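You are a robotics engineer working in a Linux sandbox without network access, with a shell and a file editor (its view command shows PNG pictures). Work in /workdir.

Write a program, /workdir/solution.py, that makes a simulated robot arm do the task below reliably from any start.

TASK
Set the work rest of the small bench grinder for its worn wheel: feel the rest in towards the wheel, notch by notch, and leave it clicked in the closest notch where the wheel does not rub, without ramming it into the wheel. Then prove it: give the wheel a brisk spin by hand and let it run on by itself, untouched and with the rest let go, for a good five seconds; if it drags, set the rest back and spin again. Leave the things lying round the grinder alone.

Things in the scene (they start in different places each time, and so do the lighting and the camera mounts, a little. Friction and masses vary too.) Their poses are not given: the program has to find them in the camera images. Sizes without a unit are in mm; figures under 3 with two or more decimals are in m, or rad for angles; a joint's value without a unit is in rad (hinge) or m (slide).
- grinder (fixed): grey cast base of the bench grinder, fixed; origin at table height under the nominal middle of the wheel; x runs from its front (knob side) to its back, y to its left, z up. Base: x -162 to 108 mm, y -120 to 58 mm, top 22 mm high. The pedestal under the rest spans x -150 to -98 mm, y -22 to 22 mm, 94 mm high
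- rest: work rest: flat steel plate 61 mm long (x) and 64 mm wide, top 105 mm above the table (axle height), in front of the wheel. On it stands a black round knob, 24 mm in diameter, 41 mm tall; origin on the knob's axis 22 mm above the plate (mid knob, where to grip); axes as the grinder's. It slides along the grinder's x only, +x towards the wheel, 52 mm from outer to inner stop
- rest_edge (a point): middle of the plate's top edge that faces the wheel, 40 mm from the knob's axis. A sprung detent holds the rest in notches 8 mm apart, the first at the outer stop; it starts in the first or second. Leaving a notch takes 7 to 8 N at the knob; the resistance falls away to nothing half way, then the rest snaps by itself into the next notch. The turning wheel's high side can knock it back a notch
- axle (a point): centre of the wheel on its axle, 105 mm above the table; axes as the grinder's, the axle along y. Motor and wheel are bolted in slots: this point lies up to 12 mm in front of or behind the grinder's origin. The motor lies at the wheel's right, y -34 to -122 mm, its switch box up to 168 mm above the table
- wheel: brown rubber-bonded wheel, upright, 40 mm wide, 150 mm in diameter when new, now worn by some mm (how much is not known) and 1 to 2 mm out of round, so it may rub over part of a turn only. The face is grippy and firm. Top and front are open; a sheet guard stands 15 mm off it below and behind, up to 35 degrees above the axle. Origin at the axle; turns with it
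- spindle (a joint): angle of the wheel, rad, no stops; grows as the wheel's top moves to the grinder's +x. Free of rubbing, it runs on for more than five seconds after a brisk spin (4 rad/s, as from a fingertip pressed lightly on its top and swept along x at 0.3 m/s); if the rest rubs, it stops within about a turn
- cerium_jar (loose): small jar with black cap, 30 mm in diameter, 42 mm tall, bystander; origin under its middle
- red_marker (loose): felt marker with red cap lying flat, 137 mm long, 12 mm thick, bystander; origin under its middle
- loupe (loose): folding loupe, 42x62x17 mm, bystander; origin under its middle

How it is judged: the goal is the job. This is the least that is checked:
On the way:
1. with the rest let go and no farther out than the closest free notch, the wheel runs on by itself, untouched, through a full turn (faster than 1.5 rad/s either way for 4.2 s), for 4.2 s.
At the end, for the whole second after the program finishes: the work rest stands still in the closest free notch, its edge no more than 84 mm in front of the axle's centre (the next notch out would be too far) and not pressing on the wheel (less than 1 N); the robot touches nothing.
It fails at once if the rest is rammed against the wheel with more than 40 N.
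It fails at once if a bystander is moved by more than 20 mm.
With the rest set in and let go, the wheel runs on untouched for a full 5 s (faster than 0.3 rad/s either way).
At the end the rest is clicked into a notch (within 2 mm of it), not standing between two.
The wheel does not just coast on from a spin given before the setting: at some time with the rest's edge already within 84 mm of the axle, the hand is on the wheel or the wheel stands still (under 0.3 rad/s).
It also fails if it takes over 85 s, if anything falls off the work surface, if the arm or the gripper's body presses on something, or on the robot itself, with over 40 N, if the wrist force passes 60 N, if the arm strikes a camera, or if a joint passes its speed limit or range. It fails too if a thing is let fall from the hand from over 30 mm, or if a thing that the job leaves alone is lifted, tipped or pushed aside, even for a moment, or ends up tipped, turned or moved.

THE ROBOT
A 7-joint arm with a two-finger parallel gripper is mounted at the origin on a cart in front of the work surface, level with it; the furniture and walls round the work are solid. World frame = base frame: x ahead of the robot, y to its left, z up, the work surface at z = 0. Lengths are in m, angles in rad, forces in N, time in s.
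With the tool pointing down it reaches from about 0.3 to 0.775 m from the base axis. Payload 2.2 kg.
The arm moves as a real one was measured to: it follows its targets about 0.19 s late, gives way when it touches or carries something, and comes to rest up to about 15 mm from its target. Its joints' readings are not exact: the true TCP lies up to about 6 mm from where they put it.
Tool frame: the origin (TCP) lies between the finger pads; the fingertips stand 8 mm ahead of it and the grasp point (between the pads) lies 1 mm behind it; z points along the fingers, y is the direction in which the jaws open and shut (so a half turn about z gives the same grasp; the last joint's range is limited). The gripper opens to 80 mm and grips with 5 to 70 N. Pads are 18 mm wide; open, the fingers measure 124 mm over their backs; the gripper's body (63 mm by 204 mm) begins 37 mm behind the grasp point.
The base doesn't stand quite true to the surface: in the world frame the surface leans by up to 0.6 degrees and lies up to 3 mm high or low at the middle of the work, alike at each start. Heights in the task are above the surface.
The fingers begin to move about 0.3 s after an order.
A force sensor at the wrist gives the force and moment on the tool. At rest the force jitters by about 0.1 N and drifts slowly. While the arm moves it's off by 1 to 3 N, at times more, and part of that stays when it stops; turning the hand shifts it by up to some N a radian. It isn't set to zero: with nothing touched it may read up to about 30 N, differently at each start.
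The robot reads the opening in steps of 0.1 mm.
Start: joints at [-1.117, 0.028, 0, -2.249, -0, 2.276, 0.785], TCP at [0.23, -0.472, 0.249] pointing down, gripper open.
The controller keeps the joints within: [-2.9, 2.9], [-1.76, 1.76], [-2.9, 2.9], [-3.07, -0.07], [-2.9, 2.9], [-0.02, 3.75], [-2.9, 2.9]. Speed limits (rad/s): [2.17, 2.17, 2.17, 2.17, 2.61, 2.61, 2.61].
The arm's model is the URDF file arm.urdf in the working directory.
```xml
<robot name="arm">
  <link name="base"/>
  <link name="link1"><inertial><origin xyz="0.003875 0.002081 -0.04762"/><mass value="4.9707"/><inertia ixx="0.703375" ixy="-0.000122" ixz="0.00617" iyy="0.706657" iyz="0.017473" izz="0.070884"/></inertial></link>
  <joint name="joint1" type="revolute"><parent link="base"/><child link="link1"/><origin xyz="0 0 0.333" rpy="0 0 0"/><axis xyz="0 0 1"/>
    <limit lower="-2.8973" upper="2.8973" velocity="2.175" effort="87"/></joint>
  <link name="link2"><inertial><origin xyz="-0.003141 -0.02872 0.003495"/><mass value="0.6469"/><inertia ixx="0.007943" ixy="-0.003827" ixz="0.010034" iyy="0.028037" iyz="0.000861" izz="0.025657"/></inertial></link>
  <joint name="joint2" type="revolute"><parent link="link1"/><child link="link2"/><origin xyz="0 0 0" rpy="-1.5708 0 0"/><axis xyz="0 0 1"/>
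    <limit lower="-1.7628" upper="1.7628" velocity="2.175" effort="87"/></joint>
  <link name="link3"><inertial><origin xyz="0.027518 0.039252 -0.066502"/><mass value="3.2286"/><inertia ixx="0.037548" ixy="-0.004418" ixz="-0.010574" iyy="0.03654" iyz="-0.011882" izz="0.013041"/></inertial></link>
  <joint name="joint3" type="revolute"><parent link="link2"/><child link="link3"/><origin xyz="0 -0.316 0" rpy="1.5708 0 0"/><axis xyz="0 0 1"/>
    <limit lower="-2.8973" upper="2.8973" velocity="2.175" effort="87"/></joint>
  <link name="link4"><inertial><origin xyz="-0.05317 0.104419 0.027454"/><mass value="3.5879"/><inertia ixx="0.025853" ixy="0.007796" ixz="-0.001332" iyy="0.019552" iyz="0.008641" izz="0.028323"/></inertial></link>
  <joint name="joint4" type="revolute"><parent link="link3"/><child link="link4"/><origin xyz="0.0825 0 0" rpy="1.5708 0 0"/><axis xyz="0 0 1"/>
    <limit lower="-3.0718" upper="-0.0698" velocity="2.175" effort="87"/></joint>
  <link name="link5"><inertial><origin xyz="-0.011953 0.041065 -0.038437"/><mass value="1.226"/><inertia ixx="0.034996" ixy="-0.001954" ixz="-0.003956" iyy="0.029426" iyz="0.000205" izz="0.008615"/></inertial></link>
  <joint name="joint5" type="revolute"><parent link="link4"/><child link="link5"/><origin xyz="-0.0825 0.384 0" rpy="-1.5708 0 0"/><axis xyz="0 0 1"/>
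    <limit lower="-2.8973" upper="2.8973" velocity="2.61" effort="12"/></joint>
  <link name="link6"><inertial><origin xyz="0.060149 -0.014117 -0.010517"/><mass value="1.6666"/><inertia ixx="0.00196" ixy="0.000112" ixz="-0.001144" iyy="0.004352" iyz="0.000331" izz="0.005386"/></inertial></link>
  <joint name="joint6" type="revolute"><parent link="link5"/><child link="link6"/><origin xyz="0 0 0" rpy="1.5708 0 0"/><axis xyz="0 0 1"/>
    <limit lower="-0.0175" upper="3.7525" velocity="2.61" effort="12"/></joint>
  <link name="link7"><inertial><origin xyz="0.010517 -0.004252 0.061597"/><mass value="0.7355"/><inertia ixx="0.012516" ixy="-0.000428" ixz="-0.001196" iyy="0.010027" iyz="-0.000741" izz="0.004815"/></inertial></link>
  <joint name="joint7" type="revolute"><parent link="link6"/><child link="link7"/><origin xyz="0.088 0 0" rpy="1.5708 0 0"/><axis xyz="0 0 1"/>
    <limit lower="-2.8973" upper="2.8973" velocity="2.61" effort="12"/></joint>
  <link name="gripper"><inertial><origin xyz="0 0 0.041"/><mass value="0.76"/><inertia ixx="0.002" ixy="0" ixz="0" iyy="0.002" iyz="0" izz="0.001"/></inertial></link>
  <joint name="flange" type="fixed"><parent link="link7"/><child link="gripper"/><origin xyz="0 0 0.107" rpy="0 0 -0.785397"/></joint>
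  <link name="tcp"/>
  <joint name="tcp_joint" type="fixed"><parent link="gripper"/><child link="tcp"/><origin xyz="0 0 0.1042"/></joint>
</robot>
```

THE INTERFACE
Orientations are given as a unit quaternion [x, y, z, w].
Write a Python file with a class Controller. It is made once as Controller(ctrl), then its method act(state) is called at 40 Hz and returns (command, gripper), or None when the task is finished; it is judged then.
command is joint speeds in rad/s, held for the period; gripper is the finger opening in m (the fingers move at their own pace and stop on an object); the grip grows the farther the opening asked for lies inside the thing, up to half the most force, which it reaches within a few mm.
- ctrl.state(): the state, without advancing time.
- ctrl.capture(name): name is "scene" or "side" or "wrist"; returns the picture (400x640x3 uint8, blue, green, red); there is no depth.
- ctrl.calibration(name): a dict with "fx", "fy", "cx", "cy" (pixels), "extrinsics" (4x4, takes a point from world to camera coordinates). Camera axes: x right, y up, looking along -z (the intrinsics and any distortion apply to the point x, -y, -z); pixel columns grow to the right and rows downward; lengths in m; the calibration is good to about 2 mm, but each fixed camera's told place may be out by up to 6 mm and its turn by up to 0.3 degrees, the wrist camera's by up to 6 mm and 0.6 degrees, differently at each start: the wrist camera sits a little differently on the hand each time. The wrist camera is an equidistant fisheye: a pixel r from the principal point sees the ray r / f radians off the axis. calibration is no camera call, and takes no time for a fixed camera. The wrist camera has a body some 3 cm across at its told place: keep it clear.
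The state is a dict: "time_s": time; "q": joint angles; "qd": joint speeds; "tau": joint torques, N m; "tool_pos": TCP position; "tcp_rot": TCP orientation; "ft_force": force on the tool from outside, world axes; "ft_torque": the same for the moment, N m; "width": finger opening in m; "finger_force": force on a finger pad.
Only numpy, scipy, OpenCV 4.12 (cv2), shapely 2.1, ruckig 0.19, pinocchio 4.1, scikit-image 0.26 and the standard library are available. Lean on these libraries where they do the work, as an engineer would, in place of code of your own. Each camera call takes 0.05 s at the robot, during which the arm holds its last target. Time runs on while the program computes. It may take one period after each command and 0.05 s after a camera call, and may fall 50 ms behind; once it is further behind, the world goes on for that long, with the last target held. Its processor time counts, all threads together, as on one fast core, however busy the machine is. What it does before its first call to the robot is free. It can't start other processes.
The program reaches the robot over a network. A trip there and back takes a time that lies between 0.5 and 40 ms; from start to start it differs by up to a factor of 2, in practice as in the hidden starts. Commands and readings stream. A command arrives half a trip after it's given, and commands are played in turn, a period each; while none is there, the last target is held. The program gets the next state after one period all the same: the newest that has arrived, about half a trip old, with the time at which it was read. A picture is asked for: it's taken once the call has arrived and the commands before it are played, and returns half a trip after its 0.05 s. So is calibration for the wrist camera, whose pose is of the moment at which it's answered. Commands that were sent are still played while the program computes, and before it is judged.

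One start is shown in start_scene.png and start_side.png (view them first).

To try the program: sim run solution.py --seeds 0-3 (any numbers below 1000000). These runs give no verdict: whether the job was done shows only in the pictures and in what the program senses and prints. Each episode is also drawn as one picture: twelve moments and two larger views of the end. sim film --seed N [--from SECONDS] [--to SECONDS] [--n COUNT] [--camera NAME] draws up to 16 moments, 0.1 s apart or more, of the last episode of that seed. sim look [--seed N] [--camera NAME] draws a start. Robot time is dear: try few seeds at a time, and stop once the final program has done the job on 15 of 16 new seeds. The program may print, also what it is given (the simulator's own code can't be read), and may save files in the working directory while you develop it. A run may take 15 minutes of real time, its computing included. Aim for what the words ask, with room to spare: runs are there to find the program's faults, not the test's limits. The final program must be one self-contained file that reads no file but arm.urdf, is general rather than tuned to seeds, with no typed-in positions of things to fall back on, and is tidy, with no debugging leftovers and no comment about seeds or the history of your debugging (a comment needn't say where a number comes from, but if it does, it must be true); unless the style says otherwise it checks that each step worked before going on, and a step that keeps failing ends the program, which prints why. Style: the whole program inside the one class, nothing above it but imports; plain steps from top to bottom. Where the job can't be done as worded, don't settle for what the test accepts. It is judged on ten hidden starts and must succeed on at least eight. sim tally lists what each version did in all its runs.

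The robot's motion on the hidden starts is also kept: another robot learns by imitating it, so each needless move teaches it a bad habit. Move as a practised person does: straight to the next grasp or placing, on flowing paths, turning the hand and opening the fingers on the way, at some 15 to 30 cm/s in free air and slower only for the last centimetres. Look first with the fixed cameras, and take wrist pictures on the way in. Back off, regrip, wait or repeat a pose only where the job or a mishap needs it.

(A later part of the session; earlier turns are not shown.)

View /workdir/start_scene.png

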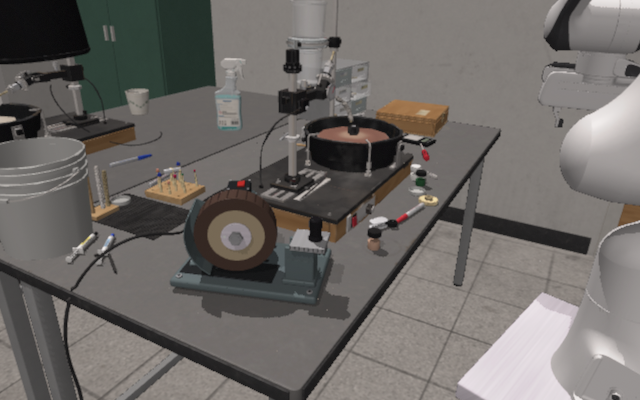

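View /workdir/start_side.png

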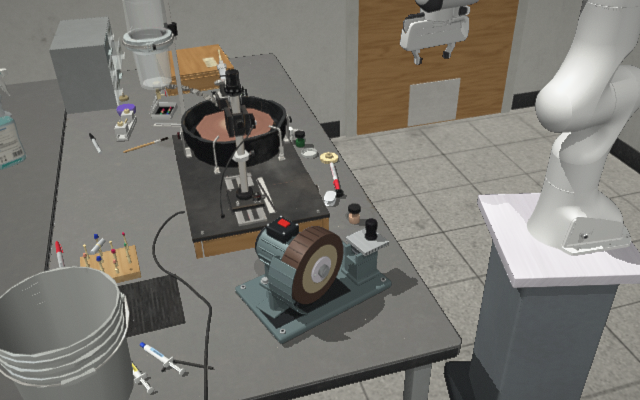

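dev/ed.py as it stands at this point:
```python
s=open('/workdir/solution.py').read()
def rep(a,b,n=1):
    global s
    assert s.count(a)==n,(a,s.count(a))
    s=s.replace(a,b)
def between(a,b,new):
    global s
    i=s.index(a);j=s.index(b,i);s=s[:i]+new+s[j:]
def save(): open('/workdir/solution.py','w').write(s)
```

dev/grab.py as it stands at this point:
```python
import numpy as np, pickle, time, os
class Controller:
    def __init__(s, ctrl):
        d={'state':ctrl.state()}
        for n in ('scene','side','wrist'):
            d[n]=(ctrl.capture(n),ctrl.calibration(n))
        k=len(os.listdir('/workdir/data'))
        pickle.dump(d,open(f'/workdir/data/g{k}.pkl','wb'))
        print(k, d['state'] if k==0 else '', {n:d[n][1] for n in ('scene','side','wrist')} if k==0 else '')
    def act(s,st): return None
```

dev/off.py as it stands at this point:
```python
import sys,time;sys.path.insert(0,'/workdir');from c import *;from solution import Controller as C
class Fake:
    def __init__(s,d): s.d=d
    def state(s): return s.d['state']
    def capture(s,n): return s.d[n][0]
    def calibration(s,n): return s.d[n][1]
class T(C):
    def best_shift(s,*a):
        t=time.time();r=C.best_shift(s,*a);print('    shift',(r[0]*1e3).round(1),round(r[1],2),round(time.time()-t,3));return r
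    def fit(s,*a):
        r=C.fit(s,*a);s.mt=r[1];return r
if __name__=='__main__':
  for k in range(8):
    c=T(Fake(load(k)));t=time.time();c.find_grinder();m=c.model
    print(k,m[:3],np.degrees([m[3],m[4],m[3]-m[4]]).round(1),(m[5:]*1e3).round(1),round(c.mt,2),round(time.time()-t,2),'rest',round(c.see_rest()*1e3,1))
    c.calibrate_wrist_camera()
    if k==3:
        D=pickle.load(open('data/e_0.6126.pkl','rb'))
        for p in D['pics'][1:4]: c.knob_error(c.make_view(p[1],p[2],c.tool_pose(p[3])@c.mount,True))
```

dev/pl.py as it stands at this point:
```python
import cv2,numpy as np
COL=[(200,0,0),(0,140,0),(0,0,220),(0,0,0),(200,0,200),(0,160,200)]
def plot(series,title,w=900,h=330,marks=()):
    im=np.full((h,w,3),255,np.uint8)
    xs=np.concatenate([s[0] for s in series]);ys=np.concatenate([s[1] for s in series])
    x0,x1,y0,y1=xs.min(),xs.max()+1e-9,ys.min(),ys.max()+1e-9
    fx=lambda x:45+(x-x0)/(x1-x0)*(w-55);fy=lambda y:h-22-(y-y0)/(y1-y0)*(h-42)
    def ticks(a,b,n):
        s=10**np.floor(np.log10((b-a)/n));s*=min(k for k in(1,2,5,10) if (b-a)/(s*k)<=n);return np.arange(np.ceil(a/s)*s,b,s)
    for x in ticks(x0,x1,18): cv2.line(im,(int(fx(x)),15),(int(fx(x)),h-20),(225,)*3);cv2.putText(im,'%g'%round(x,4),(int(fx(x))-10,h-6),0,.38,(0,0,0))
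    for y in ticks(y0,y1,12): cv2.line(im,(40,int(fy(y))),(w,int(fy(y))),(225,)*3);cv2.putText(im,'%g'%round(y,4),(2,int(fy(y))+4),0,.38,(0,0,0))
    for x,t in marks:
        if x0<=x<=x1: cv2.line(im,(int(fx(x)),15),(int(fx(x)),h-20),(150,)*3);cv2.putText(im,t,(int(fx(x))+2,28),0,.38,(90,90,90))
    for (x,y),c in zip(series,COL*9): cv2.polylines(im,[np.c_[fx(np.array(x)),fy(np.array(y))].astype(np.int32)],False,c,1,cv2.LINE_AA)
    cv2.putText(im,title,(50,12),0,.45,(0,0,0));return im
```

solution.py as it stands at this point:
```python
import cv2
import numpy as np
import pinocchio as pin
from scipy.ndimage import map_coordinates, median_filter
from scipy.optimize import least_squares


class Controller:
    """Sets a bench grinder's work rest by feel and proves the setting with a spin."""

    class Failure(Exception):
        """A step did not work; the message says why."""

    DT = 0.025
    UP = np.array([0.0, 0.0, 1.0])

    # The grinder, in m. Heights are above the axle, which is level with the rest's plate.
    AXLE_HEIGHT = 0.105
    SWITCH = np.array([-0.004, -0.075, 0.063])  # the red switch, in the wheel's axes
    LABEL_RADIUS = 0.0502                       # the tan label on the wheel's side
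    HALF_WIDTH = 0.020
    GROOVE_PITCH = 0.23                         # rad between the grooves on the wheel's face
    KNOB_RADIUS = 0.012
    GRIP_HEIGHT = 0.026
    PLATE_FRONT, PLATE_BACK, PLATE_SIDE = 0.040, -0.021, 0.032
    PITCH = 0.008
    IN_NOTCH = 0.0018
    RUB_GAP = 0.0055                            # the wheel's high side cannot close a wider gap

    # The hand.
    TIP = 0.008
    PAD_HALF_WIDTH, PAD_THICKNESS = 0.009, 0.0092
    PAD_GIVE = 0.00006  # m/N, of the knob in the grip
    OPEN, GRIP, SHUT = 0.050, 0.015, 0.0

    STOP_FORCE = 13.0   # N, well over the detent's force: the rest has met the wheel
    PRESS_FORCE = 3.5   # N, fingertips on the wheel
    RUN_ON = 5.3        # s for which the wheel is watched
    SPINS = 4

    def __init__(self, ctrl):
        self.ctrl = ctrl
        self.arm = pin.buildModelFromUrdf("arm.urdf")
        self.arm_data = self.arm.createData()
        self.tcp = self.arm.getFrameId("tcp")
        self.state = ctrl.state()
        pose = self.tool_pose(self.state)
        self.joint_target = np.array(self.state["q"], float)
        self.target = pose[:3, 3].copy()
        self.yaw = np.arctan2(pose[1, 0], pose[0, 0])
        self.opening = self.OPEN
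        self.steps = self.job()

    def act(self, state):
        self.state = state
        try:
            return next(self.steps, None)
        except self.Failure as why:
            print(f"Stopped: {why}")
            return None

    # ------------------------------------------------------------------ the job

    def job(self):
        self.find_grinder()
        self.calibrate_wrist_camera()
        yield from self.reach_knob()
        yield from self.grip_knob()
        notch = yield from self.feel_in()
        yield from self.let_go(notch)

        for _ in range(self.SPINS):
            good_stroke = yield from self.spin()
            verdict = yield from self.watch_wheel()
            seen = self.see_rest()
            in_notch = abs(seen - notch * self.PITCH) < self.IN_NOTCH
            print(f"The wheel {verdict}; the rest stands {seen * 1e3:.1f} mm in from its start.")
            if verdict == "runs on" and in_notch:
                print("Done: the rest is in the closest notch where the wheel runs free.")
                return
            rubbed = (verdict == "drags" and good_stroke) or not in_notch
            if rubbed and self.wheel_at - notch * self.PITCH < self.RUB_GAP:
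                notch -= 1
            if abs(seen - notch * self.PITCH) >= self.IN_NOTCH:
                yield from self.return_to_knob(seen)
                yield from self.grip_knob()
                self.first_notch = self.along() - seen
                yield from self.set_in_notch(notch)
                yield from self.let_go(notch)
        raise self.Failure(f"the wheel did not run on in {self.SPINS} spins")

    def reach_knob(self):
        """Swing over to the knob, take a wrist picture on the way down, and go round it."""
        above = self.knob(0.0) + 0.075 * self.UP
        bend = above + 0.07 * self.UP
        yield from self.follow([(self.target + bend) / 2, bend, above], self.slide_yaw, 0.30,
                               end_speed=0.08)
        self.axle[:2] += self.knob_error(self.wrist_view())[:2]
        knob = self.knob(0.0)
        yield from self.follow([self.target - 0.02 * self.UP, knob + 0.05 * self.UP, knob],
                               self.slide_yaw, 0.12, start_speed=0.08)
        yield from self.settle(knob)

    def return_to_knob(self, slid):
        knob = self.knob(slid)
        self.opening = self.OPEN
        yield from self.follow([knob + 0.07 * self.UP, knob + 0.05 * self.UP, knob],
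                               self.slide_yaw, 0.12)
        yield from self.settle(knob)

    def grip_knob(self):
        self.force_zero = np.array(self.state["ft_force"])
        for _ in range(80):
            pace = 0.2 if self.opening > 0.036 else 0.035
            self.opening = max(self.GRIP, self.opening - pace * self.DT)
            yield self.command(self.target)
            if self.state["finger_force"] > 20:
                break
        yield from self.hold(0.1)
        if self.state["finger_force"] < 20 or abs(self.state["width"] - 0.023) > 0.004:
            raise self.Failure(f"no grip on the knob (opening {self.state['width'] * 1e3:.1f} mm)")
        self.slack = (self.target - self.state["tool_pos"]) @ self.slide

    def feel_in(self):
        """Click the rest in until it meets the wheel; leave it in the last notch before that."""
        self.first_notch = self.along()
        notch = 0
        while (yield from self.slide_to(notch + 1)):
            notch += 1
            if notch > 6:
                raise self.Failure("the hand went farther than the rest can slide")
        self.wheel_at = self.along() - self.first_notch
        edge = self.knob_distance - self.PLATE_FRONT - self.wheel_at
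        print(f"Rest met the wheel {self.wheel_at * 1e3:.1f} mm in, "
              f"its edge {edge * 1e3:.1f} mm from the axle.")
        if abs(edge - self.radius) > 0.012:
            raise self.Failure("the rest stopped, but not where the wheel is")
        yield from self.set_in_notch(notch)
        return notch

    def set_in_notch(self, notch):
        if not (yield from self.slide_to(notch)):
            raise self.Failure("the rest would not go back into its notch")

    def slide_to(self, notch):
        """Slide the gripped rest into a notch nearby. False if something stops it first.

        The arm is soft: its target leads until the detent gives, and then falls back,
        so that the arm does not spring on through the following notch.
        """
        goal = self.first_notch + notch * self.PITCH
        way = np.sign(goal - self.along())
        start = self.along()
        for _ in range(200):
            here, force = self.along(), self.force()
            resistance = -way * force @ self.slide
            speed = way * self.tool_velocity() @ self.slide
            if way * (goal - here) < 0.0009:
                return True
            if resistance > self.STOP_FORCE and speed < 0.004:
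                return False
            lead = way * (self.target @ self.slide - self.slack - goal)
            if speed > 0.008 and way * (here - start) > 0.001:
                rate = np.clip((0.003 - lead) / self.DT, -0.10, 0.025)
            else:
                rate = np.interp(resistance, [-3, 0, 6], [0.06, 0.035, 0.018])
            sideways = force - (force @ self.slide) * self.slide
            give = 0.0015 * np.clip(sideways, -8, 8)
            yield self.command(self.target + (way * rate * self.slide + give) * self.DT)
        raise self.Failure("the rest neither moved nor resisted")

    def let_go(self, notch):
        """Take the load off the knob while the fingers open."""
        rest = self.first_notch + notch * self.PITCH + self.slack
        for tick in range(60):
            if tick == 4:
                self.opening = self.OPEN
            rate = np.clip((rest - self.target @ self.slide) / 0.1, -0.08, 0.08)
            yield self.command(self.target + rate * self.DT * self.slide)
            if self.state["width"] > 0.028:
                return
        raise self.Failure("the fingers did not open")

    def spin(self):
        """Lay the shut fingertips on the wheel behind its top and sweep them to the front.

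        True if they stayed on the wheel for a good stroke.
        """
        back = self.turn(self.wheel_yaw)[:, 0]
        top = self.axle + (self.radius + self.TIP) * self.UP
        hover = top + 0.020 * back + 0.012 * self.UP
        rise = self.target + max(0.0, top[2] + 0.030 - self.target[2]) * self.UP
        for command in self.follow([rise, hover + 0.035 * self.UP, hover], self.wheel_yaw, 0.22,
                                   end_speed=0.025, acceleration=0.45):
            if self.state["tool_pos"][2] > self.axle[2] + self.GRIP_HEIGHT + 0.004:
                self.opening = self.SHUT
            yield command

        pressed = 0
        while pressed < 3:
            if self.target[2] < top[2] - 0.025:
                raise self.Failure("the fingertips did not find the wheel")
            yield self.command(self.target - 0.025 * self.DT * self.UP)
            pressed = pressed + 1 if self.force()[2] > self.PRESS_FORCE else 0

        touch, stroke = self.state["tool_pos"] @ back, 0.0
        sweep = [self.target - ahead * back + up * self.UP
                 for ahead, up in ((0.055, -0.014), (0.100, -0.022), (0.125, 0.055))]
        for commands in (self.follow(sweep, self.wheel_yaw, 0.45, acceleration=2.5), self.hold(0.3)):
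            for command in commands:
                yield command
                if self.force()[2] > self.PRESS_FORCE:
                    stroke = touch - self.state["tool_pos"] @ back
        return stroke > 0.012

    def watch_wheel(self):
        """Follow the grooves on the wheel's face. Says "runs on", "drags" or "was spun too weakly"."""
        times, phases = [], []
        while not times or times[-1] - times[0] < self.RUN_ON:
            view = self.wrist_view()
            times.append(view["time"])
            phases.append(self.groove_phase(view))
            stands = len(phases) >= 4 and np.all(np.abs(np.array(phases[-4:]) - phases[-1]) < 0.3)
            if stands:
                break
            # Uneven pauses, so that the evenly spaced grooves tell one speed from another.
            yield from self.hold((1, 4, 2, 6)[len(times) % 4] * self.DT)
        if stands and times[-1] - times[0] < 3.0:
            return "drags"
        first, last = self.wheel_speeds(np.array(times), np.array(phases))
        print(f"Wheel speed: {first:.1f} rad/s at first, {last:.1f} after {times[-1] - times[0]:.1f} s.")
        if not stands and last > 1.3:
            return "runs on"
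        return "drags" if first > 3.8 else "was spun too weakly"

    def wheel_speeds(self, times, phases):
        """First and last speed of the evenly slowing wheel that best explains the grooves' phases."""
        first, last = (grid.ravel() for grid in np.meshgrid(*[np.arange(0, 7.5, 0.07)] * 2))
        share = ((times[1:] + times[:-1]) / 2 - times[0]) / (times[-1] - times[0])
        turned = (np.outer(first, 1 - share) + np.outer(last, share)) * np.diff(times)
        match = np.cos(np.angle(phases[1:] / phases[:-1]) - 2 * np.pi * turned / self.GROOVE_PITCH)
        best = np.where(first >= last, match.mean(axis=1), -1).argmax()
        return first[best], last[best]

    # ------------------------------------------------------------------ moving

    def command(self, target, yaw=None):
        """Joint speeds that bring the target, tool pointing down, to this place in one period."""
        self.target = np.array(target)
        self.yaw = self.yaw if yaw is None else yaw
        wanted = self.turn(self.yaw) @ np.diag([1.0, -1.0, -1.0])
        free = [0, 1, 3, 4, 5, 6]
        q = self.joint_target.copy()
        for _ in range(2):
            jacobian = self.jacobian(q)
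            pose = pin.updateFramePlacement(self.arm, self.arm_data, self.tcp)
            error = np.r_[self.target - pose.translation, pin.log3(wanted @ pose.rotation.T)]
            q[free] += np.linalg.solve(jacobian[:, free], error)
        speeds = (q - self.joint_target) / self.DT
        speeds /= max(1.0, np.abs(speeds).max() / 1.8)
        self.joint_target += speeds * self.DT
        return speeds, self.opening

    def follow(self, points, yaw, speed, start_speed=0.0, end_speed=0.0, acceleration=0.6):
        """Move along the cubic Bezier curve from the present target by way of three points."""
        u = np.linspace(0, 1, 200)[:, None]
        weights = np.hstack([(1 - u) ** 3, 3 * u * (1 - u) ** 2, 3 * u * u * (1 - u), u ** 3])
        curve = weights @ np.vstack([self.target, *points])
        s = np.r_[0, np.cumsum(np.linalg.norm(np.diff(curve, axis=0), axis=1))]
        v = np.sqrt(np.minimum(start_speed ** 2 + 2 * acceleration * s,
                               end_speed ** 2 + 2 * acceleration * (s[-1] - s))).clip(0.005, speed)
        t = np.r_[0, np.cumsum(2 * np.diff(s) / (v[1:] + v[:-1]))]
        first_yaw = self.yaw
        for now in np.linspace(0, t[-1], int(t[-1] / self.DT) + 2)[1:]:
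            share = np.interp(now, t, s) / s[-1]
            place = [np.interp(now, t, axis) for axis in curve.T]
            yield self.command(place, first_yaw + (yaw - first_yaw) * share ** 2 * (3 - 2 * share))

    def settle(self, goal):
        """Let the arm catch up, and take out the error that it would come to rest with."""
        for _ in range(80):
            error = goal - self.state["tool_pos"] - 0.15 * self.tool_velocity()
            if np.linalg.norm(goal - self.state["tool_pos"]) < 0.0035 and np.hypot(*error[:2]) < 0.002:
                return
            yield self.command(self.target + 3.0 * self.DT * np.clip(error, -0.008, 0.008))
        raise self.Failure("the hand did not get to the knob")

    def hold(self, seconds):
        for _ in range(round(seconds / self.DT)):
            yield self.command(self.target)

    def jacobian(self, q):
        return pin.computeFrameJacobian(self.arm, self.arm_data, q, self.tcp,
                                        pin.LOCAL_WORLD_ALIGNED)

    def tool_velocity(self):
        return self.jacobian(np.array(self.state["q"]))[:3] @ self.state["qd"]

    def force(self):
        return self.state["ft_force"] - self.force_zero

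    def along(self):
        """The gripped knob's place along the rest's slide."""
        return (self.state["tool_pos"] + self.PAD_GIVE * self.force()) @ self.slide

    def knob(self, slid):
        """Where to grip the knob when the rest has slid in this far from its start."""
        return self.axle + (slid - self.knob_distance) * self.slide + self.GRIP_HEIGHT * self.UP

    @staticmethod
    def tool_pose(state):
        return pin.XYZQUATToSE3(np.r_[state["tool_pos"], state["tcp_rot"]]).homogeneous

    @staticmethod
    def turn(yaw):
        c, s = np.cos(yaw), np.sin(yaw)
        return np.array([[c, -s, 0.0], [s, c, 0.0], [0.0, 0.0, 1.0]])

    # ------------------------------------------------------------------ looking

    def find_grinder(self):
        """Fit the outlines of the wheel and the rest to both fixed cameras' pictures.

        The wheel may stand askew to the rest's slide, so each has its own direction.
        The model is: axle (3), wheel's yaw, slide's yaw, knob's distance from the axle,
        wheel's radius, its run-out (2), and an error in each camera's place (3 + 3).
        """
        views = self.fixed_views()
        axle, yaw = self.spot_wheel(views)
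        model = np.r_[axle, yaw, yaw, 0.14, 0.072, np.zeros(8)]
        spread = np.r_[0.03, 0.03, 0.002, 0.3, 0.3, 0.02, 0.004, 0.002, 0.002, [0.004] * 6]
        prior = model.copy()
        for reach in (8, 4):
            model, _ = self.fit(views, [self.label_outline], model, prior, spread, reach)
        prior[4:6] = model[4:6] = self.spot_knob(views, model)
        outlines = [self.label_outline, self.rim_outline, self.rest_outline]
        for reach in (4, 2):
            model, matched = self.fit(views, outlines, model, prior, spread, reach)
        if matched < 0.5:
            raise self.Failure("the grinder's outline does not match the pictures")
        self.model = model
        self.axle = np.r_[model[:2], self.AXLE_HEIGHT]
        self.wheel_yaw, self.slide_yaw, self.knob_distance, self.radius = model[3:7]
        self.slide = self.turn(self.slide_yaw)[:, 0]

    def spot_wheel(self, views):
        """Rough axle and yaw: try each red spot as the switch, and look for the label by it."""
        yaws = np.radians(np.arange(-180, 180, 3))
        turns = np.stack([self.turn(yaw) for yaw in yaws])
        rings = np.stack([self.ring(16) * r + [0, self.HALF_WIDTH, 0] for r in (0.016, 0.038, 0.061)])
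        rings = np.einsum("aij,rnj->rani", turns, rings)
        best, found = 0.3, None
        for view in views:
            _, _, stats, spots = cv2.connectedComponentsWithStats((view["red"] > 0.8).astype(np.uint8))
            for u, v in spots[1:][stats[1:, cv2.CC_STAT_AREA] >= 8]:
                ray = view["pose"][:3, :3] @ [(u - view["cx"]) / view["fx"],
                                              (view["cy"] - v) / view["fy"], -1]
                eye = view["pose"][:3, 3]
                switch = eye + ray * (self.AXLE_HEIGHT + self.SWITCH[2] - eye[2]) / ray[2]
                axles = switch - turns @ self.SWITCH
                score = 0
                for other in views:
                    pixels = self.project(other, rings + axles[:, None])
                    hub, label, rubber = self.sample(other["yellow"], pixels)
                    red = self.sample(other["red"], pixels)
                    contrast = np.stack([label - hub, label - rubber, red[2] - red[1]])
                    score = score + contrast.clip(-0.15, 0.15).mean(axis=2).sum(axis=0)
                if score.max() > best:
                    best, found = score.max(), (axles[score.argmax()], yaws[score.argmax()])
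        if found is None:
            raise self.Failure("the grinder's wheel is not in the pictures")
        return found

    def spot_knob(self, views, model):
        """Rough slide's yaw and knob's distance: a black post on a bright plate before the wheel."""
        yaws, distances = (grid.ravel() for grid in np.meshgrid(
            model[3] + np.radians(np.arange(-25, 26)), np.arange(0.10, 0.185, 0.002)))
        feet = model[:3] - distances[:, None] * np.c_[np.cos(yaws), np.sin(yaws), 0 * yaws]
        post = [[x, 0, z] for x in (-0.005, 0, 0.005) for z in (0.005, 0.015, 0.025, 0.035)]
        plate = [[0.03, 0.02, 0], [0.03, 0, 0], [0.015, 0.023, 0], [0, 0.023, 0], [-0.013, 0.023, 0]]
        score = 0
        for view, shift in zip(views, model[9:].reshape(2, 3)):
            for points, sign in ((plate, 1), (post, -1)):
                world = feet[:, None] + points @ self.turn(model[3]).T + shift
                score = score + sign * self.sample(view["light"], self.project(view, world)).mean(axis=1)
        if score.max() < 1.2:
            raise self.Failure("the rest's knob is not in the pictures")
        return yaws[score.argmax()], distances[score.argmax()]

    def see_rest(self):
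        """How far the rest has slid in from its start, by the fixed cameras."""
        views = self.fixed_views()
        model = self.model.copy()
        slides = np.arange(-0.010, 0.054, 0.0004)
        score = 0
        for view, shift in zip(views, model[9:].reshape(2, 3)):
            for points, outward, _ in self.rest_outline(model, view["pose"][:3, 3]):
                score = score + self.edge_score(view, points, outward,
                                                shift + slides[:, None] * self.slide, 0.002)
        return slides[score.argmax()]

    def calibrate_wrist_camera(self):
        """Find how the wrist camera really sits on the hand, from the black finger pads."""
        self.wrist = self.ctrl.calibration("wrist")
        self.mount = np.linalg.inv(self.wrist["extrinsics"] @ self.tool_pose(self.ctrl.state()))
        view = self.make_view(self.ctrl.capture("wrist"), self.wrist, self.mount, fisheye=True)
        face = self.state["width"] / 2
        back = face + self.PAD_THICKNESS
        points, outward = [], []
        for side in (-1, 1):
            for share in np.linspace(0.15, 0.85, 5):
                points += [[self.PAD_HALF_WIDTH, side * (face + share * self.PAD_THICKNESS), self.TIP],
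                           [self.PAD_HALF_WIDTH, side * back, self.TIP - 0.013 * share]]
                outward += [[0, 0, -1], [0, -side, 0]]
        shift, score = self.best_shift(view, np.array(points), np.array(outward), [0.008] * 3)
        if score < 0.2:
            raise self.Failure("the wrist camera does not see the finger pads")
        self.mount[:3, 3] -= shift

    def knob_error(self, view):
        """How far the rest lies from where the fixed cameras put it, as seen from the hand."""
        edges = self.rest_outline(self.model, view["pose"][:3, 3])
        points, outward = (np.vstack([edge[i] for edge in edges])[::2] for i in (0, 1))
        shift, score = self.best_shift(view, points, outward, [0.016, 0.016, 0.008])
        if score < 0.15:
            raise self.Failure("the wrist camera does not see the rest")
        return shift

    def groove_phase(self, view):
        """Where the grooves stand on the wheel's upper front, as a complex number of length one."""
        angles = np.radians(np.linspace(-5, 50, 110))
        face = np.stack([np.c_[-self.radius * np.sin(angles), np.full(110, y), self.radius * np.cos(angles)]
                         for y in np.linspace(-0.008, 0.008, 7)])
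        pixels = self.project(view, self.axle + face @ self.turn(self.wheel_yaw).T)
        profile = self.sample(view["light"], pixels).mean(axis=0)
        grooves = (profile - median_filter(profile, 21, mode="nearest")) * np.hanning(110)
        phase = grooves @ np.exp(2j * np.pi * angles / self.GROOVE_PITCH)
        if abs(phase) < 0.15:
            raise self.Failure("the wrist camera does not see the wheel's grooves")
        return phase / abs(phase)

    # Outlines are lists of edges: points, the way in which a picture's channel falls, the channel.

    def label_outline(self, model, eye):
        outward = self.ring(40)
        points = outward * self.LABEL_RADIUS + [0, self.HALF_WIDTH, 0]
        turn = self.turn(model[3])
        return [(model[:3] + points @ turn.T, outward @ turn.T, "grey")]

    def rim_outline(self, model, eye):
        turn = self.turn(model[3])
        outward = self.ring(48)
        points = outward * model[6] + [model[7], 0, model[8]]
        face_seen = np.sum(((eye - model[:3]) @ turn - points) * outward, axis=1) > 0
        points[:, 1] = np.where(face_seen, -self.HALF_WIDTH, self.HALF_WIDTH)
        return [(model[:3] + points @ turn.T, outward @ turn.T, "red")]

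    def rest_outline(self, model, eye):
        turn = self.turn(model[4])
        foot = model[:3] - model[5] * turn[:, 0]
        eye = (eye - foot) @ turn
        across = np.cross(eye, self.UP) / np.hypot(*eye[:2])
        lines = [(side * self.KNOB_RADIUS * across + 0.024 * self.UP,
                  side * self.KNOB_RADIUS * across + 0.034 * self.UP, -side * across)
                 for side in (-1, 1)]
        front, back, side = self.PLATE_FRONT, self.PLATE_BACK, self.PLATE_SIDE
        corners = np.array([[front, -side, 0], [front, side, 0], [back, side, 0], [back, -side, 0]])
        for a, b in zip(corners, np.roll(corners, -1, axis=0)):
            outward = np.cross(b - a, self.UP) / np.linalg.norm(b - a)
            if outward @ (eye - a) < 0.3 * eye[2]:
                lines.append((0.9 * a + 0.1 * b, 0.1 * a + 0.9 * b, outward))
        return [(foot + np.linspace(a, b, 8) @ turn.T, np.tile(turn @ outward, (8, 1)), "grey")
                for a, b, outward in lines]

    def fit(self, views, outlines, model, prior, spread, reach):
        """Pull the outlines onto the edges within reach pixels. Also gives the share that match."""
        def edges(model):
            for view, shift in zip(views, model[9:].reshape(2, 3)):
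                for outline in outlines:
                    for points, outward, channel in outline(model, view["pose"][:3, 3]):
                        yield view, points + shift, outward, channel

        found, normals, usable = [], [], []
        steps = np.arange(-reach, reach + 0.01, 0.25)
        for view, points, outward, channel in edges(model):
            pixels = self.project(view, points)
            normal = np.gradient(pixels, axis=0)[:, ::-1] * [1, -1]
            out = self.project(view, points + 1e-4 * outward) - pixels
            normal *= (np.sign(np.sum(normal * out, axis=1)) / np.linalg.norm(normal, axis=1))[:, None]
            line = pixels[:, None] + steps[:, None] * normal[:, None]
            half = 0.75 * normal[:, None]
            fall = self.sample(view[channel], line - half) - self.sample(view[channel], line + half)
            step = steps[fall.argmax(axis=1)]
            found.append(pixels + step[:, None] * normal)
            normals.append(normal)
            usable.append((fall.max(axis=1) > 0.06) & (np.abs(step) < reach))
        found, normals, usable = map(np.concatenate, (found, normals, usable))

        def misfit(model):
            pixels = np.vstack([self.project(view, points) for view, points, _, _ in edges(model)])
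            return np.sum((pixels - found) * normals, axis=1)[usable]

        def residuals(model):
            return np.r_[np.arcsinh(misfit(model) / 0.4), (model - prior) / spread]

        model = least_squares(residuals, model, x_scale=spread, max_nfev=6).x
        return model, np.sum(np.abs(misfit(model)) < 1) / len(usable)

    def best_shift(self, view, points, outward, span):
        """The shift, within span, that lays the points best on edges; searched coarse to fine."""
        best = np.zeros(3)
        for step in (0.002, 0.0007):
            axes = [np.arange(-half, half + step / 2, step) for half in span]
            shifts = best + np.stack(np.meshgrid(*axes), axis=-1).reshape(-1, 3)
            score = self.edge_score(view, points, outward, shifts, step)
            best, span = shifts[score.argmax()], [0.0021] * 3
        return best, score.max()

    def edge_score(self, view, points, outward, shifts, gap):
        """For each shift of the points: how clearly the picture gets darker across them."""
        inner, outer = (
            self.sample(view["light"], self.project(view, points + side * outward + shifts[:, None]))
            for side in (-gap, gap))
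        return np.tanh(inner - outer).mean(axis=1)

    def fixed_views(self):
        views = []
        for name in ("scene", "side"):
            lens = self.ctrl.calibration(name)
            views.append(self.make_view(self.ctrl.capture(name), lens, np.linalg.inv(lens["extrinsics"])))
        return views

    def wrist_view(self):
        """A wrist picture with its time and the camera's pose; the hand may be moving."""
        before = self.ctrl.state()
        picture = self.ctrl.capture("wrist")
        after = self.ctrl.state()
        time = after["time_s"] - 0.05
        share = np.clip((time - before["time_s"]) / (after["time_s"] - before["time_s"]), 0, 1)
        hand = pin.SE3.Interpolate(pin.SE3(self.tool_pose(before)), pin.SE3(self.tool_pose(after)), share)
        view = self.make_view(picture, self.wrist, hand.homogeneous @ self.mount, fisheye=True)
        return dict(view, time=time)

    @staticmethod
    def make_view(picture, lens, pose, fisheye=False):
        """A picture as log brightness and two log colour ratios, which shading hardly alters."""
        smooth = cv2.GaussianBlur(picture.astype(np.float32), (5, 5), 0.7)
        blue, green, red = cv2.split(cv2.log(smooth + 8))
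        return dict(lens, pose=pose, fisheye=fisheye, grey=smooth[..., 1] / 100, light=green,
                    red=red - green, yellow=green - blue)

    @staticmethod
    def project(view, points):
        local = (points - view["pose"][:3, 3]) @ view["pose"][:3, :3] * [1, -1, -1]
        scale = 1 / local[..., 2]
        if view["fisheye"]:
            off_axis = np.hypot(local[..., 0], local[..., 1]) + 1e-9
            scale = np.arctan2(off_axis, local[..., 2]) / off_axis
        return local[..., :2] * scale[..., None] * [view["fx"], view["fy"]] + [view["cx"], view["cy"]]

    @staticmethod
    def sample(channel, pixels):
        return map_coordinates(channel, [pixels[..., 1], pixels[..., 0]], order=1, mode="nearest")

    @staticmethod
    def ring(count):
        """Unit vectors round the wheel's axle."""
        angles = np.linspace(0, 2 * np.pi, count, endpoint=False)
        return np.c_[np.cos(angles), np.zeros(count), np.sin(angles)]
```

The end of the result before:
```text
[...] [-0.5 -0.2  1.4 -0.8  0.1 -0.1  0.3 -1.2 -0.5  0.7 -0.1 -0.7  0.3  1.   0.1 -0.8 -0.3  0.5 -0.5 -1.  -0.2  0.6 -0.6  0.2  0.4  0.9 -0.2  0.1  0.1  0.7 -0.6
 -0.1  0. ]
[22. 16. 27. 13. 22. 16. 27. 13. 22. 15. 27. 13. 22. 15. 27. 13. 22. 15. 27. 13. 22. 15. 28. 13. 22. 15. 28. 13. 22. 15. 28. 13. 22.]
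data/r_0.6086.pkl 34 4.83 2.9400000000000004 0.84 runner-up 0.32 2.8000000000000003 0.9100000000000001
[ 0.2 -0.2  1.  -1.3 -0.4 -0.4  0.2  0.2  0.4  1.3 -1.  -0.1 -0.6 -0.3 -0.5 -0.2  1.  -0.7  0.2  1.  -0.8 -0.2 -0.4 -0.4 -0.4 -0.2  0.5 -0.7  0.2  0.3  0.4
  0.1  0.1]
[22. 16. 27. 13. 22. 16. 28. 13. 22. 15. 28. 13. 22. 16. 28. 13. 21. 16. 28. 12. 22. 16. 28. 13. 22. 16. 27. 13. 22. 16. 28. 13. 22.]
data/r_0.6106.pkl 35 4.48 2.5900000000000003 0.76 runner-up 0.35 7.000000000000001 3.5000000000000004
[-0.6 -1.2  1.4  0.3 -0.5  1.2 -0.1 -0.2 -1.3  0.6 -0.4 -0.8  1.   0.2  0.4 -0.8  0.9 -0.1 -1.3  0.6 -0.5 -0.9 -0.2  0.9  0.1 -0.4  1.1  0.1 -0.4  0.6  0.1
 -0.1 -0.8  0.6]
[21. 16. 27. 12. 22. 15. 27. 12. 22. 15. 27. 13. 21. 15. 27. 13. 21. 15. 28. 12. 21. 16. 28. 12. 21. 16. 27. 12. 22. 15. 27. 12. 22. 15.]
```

```bash
cd /workdir; cat > dev/x.py <<'E'
from ed import *
between("    # The grinder, in m.","    def __init__",'''    # The grinder, in m. Its axle is level with the rest's plate.
    AXLE_HEIGHT = 0.105
    SWITCH = np.array([-0.004, -0.075, 0.063])  # the red switch from the axle, in the wheel's axes
    LABEL_RADIUS = 0.0502                       # the tan label on the wheel's side
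    HALF_WIDTH = 0.020                          # of the wheel
    GROOVE_PITCH = 0.23                         # rad between the grooves on the wheel's face
    KNOB_RADIUS = 0.012
    GRIP_HEIGHT = 0.026                         # above the plate
    PLATE_FRONT, PLATE_BACK, PLATE_SIDE = 0.040, -0.021, 0.032  # from the knob's axis
    PITCH = 0.008                               # of the notches
    IN_NOTCH = 0.0018
    RUB_GAP = 0.0055                            # the wheel's high side cannot close a wider gap

    # The hand, in m.
    TIP = 0.008
    PAD_HALF_WIDTH, PAD_THICKNESS = 0.009, 0.0092
    PAD_GIVE = 0.00006  # m/N, of the knob in the grip
    OPEN, GRIP, SHUT = 0.050, 0.015, 0.0

    STOP_FORCE = 13.0   # N, well over the detent's force: the rest has met the wheel
    PRESS_FORCE = 3.5   # N: the fingertips are on the wheel
    RUN_ON = 5.3        # s for which the wheel is watched
    SPINS = 4

''')
between("        for _ in range(self.SPINS):","    def reach_knob",'''        for spins_left in reversed(range(self.SPINS)):
            good_stroke = yield from self.spin()
            verdict = yield from self.watch_wheel()
            slid = self.see_rest()
            print(f"The wheel {verdict}; the rest stands {slid * 1e3:.1f} mm in from its start.")
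            in_notch = abs(slid - notch * self.PITCH) < self.IN_NOTCH
            if verdict == "runs on" and in_notch:
                print("Done: the rest is in the closest notch where the wheel runs free.")
                return
            if not spins_left:
                raise self.Failure(f"no proof that the wheel runs free in {self.SPINS} spins")

            # A rubbing wheel drags or knocks the rest out of its notch: one notch back.
            rubbed = (verdict == "drags" and good_stroke) or not in_notch
            if rubbed and self.wheel_at - notch * self.PITCH < self.RUB_GAP:
                notch -= 1
            if abs(slid - notch * self.PITCH) >= self.IN_NOTCH:
                yield from self.return_to_knob(slid)
                yield from self.grip_knob()
                self.first_notch = self.along() - slid
                yield from self.set_in_notch(notch)
                yield from self.let_go(notch)

''')
rep('''        """Click the rest in until it meets the wheel; leave it in the last notch before that."""''','''        """Click the rest in until it meets the wheel; leave it in the last notch it reached.

        Notches are counted from the one in which the rest starts.
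        """''')
rep("first_notch","start_notch",s.count("first_notch"))
rep('''    def grip_knob(self):
''','''    def grip_knob(self):
        """Close on the knob, slowly at the last, so that the arm can centre itself on it."""
''')
rep('''        self.slack = (self.target''','''        # How far the target lies ahead of the hand when the arm is not pushing.
        self.slack = (self.target''')
rep('''Says "runs on", "drags" or "was spun too weakly"."""''','''Says how the wheel behaves."""''')
between("        first, last = self.wheel_speeds","    def wheel_speeds",'''
        first, last, match = self.wheel_speeds(np.array(times), np.array(phases))
        print(f"Wheel speed {first:.1f} rad/s, and {last:.1f} after {times[-1] - times[0]:.1f} s "
              f"(match {match:.2f}).")
        if stands:
            return "was spun too weakly" if match > 0.5 and first < 3.0 else "drags"
        if match < 0.5:
            return "could not be timed"
        if last > 1.3:
            return "runs on"
        return "drags" if first > 3.8 else "was spun too weakly"

''')
rep('''"""First and last speed of the evenly slowing wheel that best explains the grooves' phases."""''','''"""Fit an evenly slowing wheel to the phases: first speed, last speed, match (1 at best)."""''')
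rep('''        match = np.cos(np.angle(phases[1:] / phases[:-1]) - 2 * np.pi * turned / self.GROOVE_PITCH)
        best = np.where(first >= last, match.mean(axis=1), -1).argmax()
        return first[best], last[best]''','''        misfit = np.angle(phases[1:] / phases[:-1]) - 2 * np.pi * turned / self.GROOVE_PITCH
        match = np.where(first >= last, np.cos(misfit).mean(axis=1), -1)
        best = match.argmax()
        return first[best], last[best], match[best]''')
rep('''"""A picture as log brightness and two log colour ratios, which shading hardly alters."""''','''"""A picture as brightness, its log, and two log colour ratios that shading hardly alters."""''')
save()
E
python dev/x.py; sim run solution.py --seeds 100-107
```

```text
seed 100: ran (22.51 s, 0.22 s of it while the program computed)
  peaks (forces smoothed over 0.04 s; joint_speed as a share of its limit): {'wrist_N': 17.29, 'joint_speed': 0.62}
  printed:
    Rest met the wheel 34.7 mm in, its edge 76.9 mm from the axle.
    Wheel speed 4.3 rad/s, and 2.5 after 5.4 s (match 0.87).
    The wheel runs on; the rest stands 32.0 mm in from its start.
    Done: the rest is in the closest notch where the wheel runs free.
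seed 101: ran (20.55 s, 0.15 s of it while the program computed)
  peaks (forces smoothed over 0.04 s; joint_speed as a share of its limit): {'wrist_N': 17.28, 'joint_speed': 0.55}
  printed:
    Rest met the wheel 19.3 mm in, its edge 76.3 mm from the axle.
    Wheel speed 4.7 rad/s, and 2.8 after 5.3 s (match 0.84).
    The wheel runs on; the rest stands 16.0 mm in from its start.
    Done: the rest is in the closest notch where the wheel runs free.
seed 102: ran (58.7 s, 0.17 s of it while the program computed)
  peaks (forces smoothed over 0.04 s; joint_speed as a share of its limit): {'wrist_N': 17.77, 'joint_speed': 0.56}
  printed:
    Rest met the wheel 24.9 mm in, its edge 76.8 mm from the axle.
    Wheel speed 4.5 rad/s, and 2.7 after 5.3 s (match 0.88).
    The wheel runs on; the rest stands 20.8 mm in from its start.
    Wheel speed 4.6 rad/s, and 2.7 after 5.4 s (match 0.75).
    The wheel runs on; the rest stands 12.8 mm in from its start.
    Wheel speed 4.8 rad/s, and 2.9 after 5.4 s (match 0.78).
    The wheel runs on; the rest stands 20.8 mm in from its start.
    Wheel speed 4.6 rad/s, and 2.9 after 5.4 s (match 0.82).
    The wheel runs on; the rest stands 12.8 mm in from its start.
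    Stopped: no proof that the wheel runs free in 4 spins
seed 103: stopped at 0.15 s: the program stopped with an error, or used up its computing time (0.15 s)
  peaks (forces smoothed over 0.04 s; joint_speed as a share of its limit): {'wrist_N': 0.06, 'joint_speed': 0.0}
  printed:
    Traceback (most recent call last):
      File "/workdir/solution.py", line 57, in act
        return next(self.steps, None)
      File "/workdir/solution.py", line 65, in job
        self.find_grinder()
        ~~~~~~~~~~~~~~~~~^^
      File "/workdir/solution.py", line 353, in find_grinder
        model, matched = self.fit(views, outlines, model, prior, spread, reach)
                         ~~~~~~~~^^^^^^^^^^^^^^^^^^^^^^^^^^^^^^^^^^^^^^^^^^^^^^
      File "/workdir/solution.py", line 521, in fit
        model = least_squares(residuals, model, x_scale=spread, max_nfev=6).x
                ~~~~~~~~~~~~~^^^^^^^^^^^^^^^^^^^^^^^^^^^^^^^^^^^^^^^^^^^^^^
      File "/workdir/solution.py", line 519, in residuals
        return np.r_[np.arcsinh(misfit(model) / 0.4), (model - prior) / spread]
                                ~~~~~~^^^^^^^
      File "/workdir/solution.py", line 516, in misfit
        return np.sum((pixels - found) * normals, axis=1)[usable]
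                       ~~~~~~~^~~~~~~
    ValueError: operands could not be broadcast together with shapes (240,2) (248,2) 
seed 104: ran (20.38 s, 0.15 s of it while the program computed)
  peaks (forces smoothed over 0.04 s; joint_speed as a share of its limit): {'wrist_N': 16.75, 'joint_speed': 0.6}
  printed:
    Rest met the wheel 20.5 mm in, its edge 76.9 mm from the axle.
    Wheel speed 4.3 rad/s, and 2.5 after 5.4 s (match 0.93).
    The wheel runs on; the rest stands 16.4 mm in from its start.
    Done: the rest is in the closest notch where the wheel runs free.
seed 105: ran (27.49 s, 0.12 s of it while the program computed)
  peaks (forces smoothed over 0.04 s; joint_speed as a share of its limit): {'wrist_N': 16.83, 'joint_speed': 0.59}
  printed:
    Rest met the wheel 23.7 mm in, its edge 74.4 mm from the axle.
    The wheel drags; the rest stands 24.4 mm in from its start.
    Wheel speed 4.8 rad/s, and 2.8 after 5.4 s (match 0.77).
    The wheel runs on; the rest stands 16.4 mm in from its start.
    Done: the rest is in the closest notch where the wheel runs free.
seed 106: ran (54.78 s, 0.15 s of it while the program computed)
  peaks (forces smoothed over 0.04 s; joint_speed as a share of its limit): {'wrist_N': 18.11, 'joint_speed': 0.56}
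  printed:
    Rest met the wheel 40.8 mm in, its edge 75.4 mm from the axle.
    The wheel drags; the rest stands 40.8 mm in from its start.
    Wheel speed 4.5 rad/s, and 2.8 after 5.3 s (match 0.88).
    The wheel runs on; the rest stands 28.8 mm in from its start.
    Wheel speed 4.5 rad/s, and 2.7 after 5.3 s (match 0.87).
    The wheel runs on; the rest stands 36.4 mm in from its start.
    Wheel speed 4.5 rad/s, and 2.7 after 5.3 s (match 0.87).
    The wheel runs on; the rest stands 28.8 mm in from its start.
    Stopped: no proof that the wheel runs free in 4 spins
seed 107: ran (28.1 s, 0.14 s of it while the program computed)
  peaks (forces smoothed over 0.04 s; joint_speed as a share of its limit): {'wrist_N': 17.98, 'joint_speed': 0.53}
  printed:
    Rest met the wheel 32.3 mm in, its edge 76.2 mm from the axle.
    The wheel drags; the rest stands 31.6 mm in from its start.
    Wheel speed 4.6 rad/s, and 2.7 after 5.4 s (match 0.82).
    The wheel runs on; the rest stands 24.0 mm in from its start.
    Done: the rest is in the closest notch where the wheel runs free.
seed 100 drawn, picture: /workdir/pics/film_31_100.png
seed 101 drawn, picture: /workdir/pics/film_31_101.png
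seed 102 drawn, picture: /workdir/pics/film_31_102.png
seed 104 drawn, picture: /workdir/pics/film_31_104.png
seed 105 drawn, picture: /workdir/pics/film_31_105.png
seed 106 drawn, picture: /workdir/pics/film_31_106.png
seed 107 drawn, picture: /workdir/pics/film_31_107.png
8 run
```

```bash
cd /workdir; cat solution.py dev/wrap_tail.py | sed 's/SPINS = 4/SPINS = 1/; s/RUN_ON = 5.3/RUN_ON = 0.8/' > dev/w.py; sim run dev/w.py --seeds 102 | grep -v drawn; rm -f data/g8.pkl; sed -i 's/k=len(os.listdir(.*/k=8/' dev/grab.py; sim run dev/grab.py --seeds 103; ls -t data | head -3
```

```text
seed 102: ran (16.27 s, 0.19 s of it while the program computed)
  peaks (forces smoothed over 0.04 s; joint_speed as a share of its limit): {'wrist_N': 17.44, 'joint_speed': 0.56}
  printed:
    knob error [ 5.4 -0.9 -2.7]
    Rest met the wheel 25.0 mm in, its edge 76.8 mm from the axle.
    good stroke True
    Wheel speed 4.6 rad/s, and 4.1 after 0.8 s (match 0.97).
    The wheel runs on; the rest stands 20.8 mm in from its start.
    Stopped: no proof that the wheel runs free in 1 spins
    /workdir/data/r_0.5752.pkl [575. 246. 104.] [37.4 23. ] [141.8  71.9  -0.9   0.5]
1 run
seed 103: ran (1.55 s)
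  peaks (forces smoothed over 0.04 s; joint_speed as a share of its limit): {'wrist_N': 0.06, 'joint_speed': 0.0}
  printed:
    8  
1 run
g8.pkl
r_0.5752.pkl
r_0.5585.pkl
```

```bash
cd /workdir; cat > dev/a9.py <<'E'
import sys;from off import *;from pl import plot
rows=[]
for f,true in(('data/r_0.5752.pkl',.024),('data/r_0.5585.pkl',.008),('data/r_0.6106.pkl',.032)):
    D=pickle.load(open(f,'rb'));c=C.__new__(C);c.__dict__.update(D);m=c.model;r=[];se=[];sl=np.arange(-.01,.01,.0002)
    for n,sh in(('scene',m[9:12]),('side',m[12:])):
        p=[p for p in c.pics if p[0]==n][-1];v=c.make_view(p[1],c.cal[n],np.linalg.inv(c.cal[n]['extrinsics']))
        E=c.rest_outline(m,v['pose'][:3,3]);o=(c.project(v,c.knob(true)+sh)-[32,22]).astype(int)
        im=cv2.convertScaleAbs(cv2.resize(p[1][o[1]:o[1]+60,o[0]:o[0]+60],None,fx=7,fy=7,interpolation=cv2.INTER_NEAREST),alpha=1.4)
        for P,N,_ in E:
            for u in c.project(v,P+sh+true*c.slide): cv2.circle(im,tuple(np.round((u-o)*7+3).astype(int)),1,(0,255,0),-1)
        r+=[im,plot([(sl*1e3,c.edge_score(v,P,N,sh+(true+sl)[:,None]*c.slide,.002)) for P,N,_ in E],n,w=480,h=420)]
    rows.append(np.hstack(r))
cv2.imwrite('dev/o.png',np.vstack(rows))
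E
python dev/a9.py
```

View /workdir/dev/o.png

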